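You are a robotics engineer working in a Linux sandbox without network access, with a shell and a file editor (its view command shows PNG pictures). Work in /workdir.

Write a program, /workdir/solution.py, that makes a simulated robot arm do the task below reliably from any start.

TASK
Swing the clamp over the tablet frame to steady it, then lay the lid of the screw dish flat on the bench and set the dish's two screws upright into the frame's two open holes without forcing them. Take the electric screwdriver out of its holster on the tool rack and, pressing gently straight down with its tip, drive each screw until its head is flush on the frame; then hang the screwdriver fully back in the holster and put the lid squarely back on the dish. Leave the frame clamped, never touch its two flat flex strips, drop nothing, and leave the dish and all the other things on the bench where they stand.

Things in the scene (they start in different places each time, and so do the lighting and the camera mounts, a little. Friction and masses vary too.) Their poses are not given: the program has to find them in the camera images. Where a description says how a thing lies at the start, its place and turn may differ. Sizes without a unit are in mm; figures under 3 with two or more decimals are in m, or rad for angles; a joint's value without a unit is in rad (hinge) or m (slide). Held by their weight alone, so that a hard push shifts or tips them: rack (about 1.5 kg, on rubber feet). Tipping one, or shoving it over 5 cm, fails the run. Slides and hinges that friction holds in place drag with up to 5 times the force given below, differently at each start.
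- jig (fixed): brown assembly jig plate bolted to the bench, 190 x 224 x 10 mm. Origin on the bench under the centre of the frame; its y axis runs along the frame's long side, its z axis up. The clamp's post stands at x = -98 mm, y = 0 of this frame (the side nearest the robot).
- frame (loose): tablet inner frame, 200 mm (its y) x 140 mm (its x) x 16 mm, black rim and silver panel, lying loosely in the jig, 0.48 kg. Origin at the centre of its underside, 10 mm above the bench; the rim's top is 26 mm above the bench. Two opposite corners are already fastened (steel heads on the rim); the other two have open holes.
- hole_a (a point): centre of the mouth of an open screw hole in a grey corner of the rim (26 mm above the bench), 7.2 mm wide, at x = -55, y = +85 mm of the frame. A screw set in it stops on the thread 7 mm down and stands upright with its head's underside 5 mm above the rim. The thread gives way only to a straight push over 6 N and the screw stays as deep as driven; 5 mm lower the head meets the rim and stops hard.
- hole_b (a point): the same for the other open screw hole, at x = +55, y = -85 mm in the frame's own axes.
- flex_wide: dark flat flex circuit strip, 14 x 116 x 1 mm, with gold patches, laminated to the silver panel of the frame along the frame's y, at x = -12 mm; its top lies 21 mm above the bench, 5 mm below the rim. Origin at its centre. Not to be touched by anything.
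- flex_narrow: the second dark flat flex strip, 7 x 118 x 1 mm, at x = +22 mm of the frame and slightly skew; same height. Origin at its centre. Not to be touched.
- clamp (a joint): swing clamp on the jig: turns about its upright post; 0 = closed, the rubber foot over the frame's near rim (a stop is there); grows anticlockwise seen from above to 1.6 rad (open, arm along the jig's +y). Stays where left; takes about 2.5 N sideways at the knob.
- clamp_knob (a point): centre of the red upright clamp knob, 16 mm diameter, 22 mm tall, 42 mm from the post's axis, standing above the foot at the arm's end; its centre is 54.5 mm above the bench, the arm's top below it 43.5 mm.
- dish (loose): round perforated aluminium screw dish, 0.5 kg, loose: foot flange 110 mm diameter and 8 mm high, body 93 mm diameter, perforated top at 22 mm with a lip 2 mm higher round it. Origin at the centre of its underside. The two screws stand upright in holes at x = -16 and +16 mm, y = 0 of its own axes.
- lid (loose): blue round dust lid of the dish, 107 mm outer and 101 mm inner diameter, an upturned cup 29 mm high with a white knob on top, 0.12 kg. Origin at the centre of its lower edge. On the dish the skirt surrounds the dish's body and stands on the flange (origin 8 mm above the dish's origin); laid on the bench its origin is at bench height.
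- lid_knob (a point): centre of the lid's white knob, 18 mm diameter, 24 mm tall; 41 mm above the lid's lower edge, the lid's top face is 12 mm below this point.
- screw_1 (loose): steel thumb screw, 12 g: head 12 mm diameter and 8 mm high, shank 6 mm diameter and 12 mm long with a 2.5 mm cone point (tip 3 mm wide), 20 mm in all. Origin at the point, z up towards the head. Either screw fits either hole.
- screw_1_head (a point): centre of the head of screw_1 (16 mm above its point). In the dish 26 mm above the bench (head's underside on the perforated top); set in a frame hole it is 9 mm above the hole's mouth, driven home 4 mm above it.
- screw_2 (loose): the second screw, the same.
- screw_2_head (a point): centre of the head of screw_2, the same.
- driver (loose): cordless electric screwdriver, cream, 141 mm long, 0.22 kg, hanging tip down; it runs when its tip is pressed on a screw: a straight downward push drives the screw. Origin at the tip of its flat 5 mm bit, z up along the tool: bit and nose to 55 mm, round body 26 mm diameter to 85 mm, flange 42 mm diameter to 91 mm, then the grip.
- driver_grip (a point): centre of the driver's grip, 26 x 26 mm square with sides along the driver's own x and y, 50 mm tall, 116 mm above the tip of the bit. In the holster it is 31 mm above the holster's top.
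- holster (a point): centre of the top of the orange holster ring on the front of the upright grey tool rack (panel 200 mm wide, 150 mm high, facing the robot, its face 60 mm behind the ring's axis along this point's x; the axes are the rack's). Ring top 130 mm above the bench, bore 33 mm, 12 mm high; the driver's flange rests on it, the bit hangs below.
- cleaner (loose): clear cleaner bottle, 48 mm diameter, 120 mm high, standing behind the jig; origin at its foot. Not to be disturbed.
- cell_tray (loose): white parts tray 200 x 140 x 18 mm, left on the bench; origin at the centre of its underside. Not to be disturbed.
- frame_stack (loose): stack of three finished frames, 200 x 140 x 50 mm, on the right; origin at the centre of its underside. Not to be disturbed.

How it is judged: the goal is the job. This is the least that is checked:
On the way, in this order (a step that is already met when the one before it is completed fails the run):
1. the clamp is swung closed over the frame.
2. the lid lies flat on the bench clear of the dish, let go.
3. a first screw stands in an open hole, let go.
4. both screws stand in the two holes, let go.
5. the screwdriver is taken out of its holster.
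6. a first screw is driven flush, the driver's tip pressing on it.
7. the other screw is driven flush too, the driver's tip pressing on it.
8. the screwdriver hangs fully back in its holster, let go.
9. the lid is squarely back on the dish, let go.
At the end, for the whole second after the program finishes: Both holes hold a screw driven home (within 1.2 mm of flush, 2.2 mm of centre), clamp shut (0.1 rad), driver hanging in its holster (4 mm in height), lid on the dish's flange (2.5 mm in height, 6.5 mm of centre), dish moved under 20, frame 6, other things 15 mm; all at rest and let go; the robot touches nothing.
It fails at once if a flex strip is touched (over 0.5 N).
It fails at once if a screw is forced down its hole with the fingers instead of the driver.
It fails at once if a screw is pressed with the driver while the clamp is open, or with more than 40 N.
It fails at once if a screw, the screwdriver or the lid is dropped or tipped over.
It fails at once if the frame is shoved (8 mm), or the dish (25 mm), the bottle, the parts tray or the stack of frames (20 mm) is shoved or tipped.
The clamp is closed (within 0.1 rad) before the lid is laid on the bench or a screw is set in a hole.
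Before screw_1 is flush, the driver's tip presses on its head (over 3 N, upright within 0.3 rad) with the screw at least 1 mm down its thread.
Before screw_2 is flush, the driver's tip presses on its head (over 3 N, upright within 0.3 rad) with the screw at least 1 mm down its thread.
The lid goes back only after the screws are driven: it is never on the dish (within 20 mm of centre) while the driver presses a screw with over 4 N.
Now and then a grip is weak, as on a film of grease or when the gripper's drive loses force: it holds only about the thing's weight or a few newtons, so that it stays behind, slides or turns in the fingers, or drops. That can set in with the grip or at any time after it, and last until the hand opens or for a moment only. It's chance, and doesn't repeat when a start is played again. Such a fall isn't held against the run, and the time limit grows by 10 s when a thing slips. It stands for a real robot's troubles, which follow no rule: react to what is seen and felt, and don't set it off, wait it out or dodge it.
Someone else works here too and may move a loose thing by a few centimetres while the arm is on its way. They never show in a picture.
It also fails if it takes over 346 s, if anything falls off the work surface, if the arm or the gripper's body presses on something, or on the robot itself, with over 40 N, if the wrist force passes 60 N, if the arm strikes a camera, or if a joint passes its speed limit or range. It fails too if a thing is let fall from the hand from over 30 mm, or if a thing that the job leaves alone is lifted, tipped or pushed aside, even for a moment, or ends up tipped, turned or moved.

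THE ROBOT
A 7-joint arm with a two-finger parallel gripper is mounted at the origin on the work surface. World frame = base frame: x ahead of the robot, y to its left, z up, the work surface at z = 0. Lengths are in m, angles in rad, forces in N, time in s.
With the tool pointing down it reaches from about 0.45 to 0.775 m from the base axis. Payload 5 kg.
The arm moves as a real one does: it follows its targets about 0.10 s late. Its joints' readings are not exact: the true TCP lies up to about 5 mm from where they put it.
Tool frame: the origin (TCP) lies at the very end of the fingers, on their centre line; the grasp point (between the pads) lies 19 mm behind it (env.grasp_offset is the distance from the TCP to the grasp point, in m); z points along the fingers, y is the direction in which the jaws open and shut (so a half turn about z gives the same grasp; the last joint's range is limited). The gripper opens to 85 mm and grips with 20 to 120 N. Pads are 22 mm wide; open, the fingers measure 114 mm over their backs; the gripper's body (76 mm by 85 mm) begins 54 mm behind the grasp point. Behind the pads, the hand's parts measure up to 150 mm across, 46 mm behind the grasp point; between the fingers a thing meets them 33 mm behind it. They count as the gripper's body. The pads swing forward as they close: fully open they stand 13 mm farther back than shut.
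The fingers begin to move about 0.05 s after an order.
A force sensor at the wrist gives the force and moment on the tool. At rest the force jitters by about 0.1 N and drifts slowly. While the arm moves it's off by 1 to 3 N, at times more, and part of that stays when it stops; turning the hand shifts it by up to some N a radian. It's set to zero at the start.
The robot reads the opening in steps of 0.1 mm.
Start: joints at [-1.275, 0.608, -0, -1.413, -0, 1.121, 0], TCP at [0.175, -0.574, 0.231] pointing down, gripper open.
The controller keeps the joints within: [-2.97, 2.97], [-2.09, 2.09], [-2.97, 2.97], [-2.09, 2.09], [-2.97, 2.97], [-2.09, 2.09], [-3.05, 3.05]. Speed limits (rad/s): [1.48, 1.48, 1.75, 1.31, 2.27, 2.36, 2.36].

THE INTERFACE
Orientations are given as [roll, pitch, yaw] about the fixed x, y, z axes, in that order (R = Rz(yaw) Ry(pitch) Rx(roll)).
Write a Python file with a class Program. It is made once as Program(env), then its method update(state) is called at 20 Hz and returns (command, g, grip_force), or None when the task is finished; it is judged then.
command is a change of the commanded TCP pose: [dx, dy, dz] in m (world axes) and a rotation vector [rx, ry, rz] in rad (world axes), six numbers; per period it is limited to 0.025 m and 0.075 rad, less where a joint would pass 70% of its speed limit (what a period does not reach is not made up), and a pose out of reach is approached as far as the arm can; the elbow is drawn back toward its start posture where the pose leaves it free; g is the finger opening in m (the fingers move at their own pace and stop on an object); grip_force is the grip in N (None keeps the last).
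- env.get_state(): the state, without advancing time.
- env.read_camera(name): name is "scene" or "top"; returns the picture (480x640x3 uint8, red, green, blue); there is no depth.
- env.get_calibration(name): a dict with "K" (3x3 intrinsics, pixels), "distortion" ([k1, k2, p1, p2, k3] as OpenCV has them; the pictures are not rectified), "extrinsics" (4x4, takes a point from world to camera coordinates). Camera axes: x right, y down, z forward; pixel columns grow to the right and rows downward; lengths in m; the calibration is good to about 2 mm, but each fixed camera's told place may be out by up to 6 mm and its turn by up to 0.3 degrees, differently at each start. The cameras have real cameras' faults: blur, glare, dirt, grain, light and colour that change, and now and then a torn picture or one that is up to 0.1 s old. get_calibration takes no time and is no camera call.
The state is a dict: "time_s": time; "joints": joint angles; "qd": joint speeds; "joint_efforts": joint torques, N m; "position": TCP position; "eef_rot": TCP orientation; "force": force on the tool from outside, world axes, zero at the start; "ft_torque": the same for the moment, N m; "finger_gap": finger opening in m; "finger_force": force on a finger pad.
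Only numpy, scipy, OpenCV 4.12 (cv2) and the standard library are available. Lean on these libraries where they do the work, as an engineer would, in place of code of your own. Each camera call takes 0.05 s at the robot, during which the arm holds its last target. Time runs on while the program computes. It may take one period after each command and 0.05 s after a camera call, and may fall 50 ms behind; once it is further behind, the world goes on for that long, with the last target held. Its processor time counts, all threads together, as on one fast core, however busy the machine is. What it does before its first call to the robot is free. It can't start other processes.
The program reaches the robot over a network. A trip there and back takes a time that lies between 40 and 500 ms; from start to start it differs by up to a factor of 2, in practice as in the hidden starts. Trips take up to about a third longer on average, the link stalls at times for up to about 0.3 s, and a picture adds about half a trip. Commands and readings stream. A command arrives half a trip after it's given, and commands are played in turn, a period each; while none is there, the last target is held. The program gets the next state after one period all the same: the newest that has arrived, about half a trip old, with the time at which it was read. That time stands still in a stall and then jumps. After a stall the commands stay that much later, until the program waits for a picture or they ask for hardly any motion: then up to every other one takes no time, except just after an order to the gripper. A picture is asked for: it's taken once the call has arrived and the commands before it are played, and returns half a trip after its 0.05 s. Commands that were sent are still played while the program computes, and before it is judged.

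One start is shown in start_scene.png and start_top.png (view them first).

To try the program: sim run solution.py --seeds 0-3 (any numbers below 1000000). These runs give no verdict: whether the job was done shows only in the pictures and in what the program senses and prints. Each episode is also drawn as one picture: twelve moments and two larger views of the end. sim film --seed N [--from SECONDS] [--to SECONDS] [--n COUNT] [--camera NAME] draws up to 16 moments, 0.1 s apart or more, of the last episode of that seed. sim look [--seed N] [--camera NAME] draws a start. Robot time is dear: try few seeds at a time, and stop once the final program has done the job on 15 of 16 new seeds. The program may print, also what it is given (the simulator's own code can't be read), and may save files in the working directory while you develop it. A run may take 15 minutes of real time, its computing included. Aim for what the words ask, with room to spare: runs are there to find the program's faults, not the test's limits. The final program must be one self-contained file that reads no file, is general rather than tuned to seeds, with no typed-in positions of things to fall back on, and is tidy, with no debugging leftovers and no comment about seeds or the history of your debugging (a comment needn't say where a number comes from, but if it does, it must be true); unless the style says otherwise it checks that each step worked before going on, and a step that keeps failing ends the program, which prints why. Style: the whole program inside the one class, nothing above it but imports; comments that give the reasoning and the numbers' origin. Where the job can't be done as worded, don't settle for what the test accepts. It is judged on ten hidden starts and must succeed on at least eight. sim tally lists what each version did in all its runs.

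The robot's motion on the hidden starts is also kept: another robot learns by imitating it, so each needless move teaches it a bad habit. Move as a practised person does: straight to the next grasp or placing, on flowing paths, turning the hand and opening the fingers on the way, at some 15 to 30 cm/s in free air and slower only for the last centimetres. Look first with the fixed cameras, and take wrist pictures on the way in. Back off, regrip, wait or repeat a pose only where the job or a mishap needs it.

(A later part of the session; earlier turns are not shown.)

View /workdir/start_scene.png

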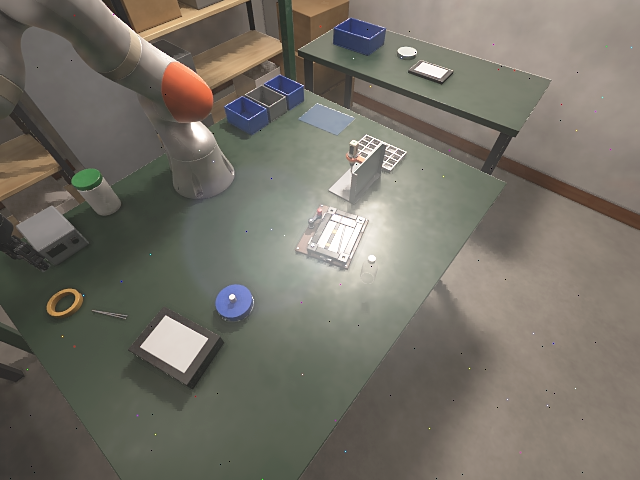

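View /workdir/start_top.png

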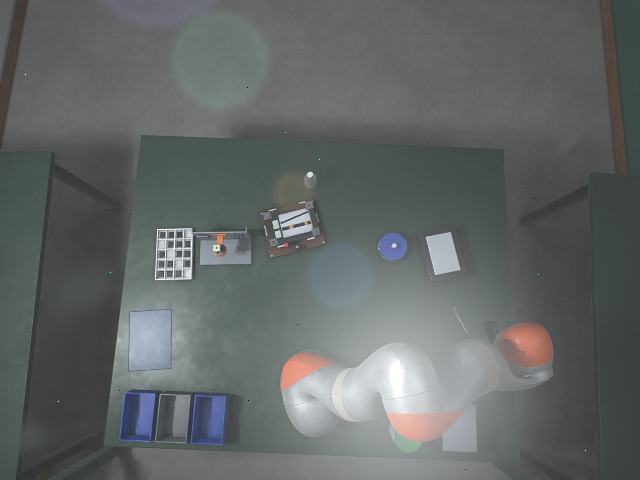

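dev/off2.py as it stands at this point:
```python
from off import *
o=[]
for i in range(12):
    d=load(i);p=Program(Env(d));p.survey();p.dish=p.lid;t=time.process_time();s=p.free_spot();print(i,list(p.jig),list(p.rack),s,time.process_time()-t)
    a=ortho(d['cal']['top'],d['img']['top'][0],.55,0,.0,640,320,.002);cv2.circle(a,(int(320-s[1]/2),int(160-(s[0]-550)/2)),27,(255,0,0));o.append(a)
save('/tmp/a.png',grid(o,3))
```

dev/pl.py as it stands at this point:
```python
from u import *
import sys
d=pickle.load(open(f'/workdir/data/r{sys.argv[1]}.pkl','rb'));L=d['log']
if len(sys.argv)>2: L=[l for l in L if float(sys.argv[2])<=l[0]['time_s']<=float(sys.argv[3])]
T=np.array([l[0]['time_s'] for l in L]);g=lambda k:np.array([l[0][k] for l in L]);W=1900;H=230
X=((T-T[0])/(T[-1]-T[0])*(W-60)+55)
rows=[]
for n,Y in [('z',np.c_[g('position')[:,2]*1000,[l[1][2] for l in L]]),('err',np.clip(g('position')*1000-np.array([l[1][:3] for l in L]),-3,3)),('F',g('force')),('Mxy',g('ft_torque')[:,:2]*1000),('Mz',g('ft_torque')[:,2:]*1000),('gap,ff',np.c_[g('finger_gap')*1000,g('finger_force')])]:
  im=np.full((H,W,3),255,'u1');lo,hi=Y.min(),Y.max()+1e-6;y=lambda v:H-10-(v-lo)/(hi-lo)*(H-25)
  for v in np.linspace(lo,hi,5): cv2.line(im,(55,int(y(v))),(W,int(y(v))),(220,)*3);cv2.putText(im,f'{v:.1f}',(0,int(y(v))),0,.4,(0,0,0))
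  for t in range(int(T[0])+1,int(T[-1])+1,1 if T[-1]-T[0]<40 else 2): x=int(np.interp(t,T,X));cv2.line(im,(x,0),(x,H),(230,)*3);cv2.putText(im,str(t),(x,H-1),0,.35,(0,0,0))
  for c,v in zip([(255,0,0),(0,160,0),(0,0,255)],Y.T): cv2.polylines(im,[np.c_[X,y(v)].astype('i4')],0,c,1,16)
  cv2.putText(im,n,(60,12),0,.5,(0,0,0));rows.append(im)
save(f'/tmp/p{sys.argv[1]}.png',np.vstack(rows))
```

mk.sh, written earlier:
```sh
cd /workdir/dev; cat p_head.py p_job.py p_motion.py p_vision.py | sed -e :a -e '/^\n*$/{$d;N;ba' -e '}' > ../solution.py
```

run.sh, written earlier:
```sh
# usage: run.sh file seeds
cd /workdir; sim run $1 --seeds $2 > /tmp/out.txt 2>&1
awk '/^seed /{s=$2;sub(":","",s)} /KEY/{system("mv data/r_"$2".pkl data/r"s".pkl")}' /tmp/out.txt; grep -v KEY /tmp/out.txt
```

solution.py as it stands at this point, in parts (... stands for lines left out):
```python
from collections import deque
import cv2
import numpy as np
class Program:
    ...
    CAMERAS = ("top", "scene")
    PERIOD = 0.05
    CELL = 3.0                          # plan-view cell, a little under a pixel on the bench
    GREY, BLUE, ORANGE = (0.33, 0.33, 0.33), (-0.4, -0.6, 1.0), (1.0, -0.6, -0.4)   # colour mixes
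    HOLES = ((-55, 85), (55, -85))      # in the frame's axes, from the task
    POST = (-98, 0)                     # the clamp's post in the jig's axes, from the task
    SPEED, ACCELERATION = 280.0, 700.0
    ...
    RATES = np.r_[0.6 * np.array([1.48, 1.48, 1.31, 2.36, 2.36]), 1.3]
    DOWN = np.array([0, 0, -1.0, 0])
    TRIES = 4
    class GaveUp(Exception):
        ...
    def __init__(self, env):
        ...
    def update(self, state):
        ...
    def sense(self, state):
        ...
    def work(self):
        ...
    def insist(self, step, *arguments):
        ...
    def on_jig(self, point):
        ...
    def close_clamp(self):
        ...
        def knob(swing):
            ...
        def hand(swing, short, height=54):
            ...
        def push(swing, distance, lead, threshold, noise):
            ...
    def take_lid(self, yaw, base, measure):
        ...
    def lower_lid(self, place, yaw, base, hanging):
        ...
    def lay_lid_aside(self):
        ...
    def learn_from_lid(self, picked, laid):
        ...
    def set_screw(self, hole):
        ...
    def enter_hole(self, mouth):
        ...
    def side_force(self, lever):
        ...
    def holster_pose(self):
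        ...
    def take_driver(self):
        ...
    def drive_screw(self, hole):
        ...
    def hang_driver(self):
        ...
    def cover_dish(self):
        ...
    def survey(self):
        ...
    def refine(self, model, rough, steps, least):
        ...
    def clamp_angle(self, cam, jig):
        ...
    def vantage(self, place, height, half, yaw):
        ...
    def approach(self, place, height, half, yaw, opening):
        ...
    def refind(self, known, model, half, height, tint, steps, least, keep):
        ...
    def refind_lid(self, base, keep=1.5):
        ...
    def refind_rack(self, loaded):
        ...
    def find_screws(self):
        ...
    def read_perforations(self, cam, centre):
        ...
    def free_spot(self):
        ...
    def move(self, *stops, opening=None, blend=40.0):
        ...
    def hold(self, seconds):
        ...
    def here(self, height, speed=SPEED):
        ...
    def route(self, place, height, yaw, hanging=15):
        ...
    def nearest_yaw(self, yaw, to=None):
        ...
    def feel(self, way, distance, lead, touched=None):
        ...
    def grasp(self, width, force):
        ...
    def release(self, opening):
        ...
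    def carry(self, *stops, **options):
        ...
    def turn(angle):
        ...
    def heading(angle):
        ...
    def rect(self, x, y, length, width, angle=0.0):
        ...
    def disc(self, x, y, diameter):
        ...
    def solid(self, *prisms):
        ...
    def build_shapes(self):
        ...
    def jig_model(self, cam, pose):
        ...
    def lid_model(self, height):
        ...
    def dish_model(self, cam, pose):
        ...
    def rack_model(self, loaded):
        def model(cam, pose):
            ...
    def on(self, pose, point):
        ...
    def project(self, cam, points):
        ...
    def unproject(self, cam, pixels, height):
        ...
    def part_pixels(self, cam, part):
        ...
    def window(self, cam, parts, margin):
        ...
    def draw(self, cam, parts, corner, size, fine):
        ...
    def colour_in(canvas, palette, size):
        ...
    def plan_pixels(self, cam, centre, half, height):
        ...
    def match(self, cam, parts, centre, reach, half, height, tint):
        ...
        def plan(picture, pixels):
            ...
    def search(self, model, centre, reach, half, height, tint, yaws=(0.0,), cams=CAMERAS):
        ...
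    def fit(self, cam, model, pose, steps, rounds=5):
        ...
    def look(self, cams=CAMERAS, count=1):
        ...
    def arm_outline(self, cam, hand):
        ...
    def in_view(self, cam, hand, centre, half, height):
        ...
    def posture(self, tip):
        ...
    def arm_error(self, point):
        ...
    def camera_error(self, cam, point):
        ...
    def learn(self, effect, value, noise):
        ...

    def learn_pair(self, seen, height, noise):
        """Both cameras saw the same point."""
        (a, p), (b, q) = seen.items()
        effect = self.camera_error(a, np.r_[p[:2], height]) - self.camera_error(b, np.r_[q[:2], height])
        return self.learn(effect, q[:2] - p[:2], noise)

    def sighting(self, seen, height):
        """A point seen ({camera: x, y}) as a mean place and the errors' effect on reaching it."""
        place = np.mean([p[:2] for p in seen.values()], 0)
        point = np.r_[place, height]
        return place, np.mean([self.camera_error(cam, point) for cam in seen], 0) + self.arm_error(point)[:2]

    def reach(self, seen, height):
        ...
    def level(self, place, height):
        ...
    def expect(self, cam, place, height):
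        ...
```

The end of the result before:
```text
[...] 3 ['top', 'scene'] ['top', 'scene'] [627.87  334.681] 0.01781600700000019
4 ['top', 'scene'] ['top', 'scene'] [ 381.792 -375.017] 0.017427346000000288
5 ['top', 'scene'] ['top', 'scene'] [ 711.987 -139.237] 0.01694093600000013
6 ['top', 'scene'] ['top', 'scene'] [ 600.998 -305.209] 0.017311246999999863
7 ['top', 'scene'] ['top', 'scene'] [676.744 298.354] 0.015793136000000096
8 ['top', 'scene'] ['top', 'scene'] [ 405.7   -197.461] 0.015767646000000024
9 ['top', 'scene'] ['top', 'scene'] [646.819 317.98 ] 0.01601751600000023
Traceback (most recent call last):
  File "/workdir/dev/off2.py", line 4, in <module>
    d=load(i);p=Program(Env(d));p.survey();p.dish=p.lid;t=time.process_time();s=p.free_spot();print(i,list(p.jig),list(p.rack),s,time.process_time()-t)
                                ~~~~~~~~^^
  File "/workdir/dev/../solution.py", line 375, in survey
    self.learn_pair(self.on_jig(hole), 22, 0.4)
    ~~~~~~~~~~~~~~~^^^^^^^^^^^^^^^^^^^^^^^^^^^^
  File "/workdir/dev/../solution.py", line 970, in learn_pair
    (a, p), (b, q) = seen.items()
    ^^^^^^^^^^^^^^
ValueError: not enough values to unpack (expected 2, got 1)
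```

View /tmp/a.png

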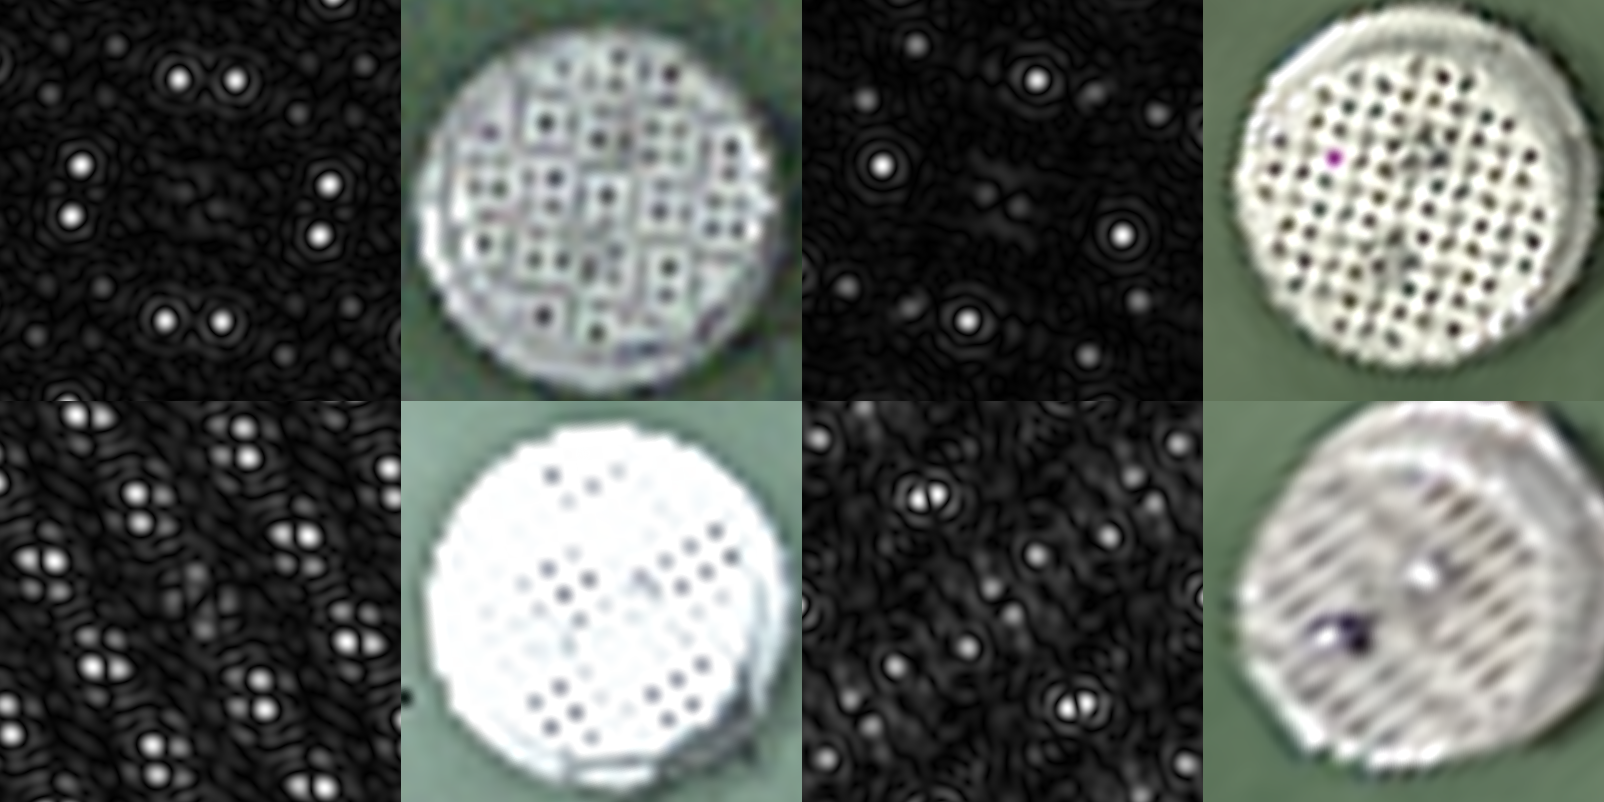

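```bash
cd /workdir/dev; python3 - <<'E'
s=open('p_vision.py').read()
a=s.index('        """Both cameras saw');b=s.index('    def sighting')
s=s[:a]+'''        """If both cameras saw a point, they must agree on it."""
        if len(seen) == 2:
            (a, p), (b, q) = seen.items()
            effect = self.camera_error(a, np.r_[p[:2], height]) - self.camera_error(b, np.r_[q[:2], height])
            self.learn(effect, q[:2] - p[:2], noise)

'''+s[b:]
open('p_vision.py','w').write(s)
E
sh mk.sh; export OPENBLAS_NUM_THREADS=1;python3 off2.py|tail -2; cat ../solution.py wrap.py > t.py; sh run.sh dev/t.py 0-1; python3 pl.py 0
```

View /tmp/a.png

View /tmp/p0.png

```text
10 ['top'] ['top', 'scene'] [494.523 240.228] 0.01577106600000011
11 ['top', 'scene'] ['top', 'scene'] [ 679.074 -264.645] 0.016551966999999834
seed 0: ran (63.36 s, 0.3 s of it while the program computed)
  peaks (forces smoothed over 0.04 s; joint_speed as a share of its limit): {'wrist_N': 30.06, 'joint_speed': 0.59}
  printed:
      learn [-1.04] [3.45] True
      learn [3.08] [3.31] True
      refind 37 0.9606716 [-0.27 -0.01]
      learn [0.56] [1.2] True
      refind 29 0.96863264 [-1.   -4.18]
      learn [1.95] [0.99] True
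      dish 0.8730604 0.8667364229226044 [0.79 0.64] [-0.15 -0.35] 1.0305224309546137 [8.23 7.42] [27.98  0.63 25.85  0.63]
    set_screw: the screw slipped out of the fingers
      dish 0.8858186 0.8947890766601004 [0.68 1.14] [-0.05  0.01] 1.0305224309546137 [6.54 8.06] [34.84  0.52 28.94  0.67]
      dish 0.8936489 0.9048627403121347 [0.74 1.24] [-0.05  0.08] 1.0305224309546137 [8.74 7.92] [31.27  0.51  0.37  0.99]
      refind 130 0.58111686 [0.2 1.8]
      head at -0.32826714925963074
      driven 9.45332546970053 [-0.37  0.05  0.25  8.99 11.73  4.96]
    Stopped at 62 s: no screw under the driver
seed 1: ran (79.75 s, 0.39 s of it while the program computed)
  peaks (forces smoothed over 0.04 s; joint_speed as a share of its limit): {'wrist_N': 25.14, 'joint_speed': 0.58}
  printed:
      learn [2.16] [3.22] True
      learn [-2.06] [2.9] True
      refind 37 0.94976723 [-0.04  0.02]
      learn [0.88] [1.3] True
      refind 29 0.9301838 [1.02 1.04]
      learn [0.6] [0.97] True
      learn [-2.02] [0.96] True
      dish 0.80690324 0.8771965998673298 [ 0.42 -0.03] [0.05 0.25] 0.260131875774951 [4.23 3.81] [ 0.28 21.32  0.15 17.8 ]
      dish 0.81226224 0.9086657295950585 [ 0.38 -0.19] [-0.07 -0.07] 0.260131875774951 [5.25 4.22] [ 0.35 32.81  0.15  0.07]
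      refind 130 0.94145274 [ 0.38 -0.09]
      head at -0.249637755612639
      driven 5.802857031582533 [ -0.91  -0.55  19.43 -84.21 172.58 -10.99]
      head at -0.22827261947364264
      driven 5.633840857467845 [ -1.24   0.37  16.74 139.77 315.05  -1.59]
      refind 130 0.79327106 [ 1.29 -0.2 ]
      hung 0.2624378865346557 [ -1.07   0.39   4.67 161.69 175.44  10.98]
      refind 29 0.9317923 [0.01 0.1 ]
      lid at 8.19624721862575
    Done: frame clamped, both screws flush, driver in its holster, lid on the dish.
seed 0 drawn, picture: /workdir/pics/film_16_0.png
seed 1 drawn, picture: /workdir/pics/film_16_1.png
2 run
```

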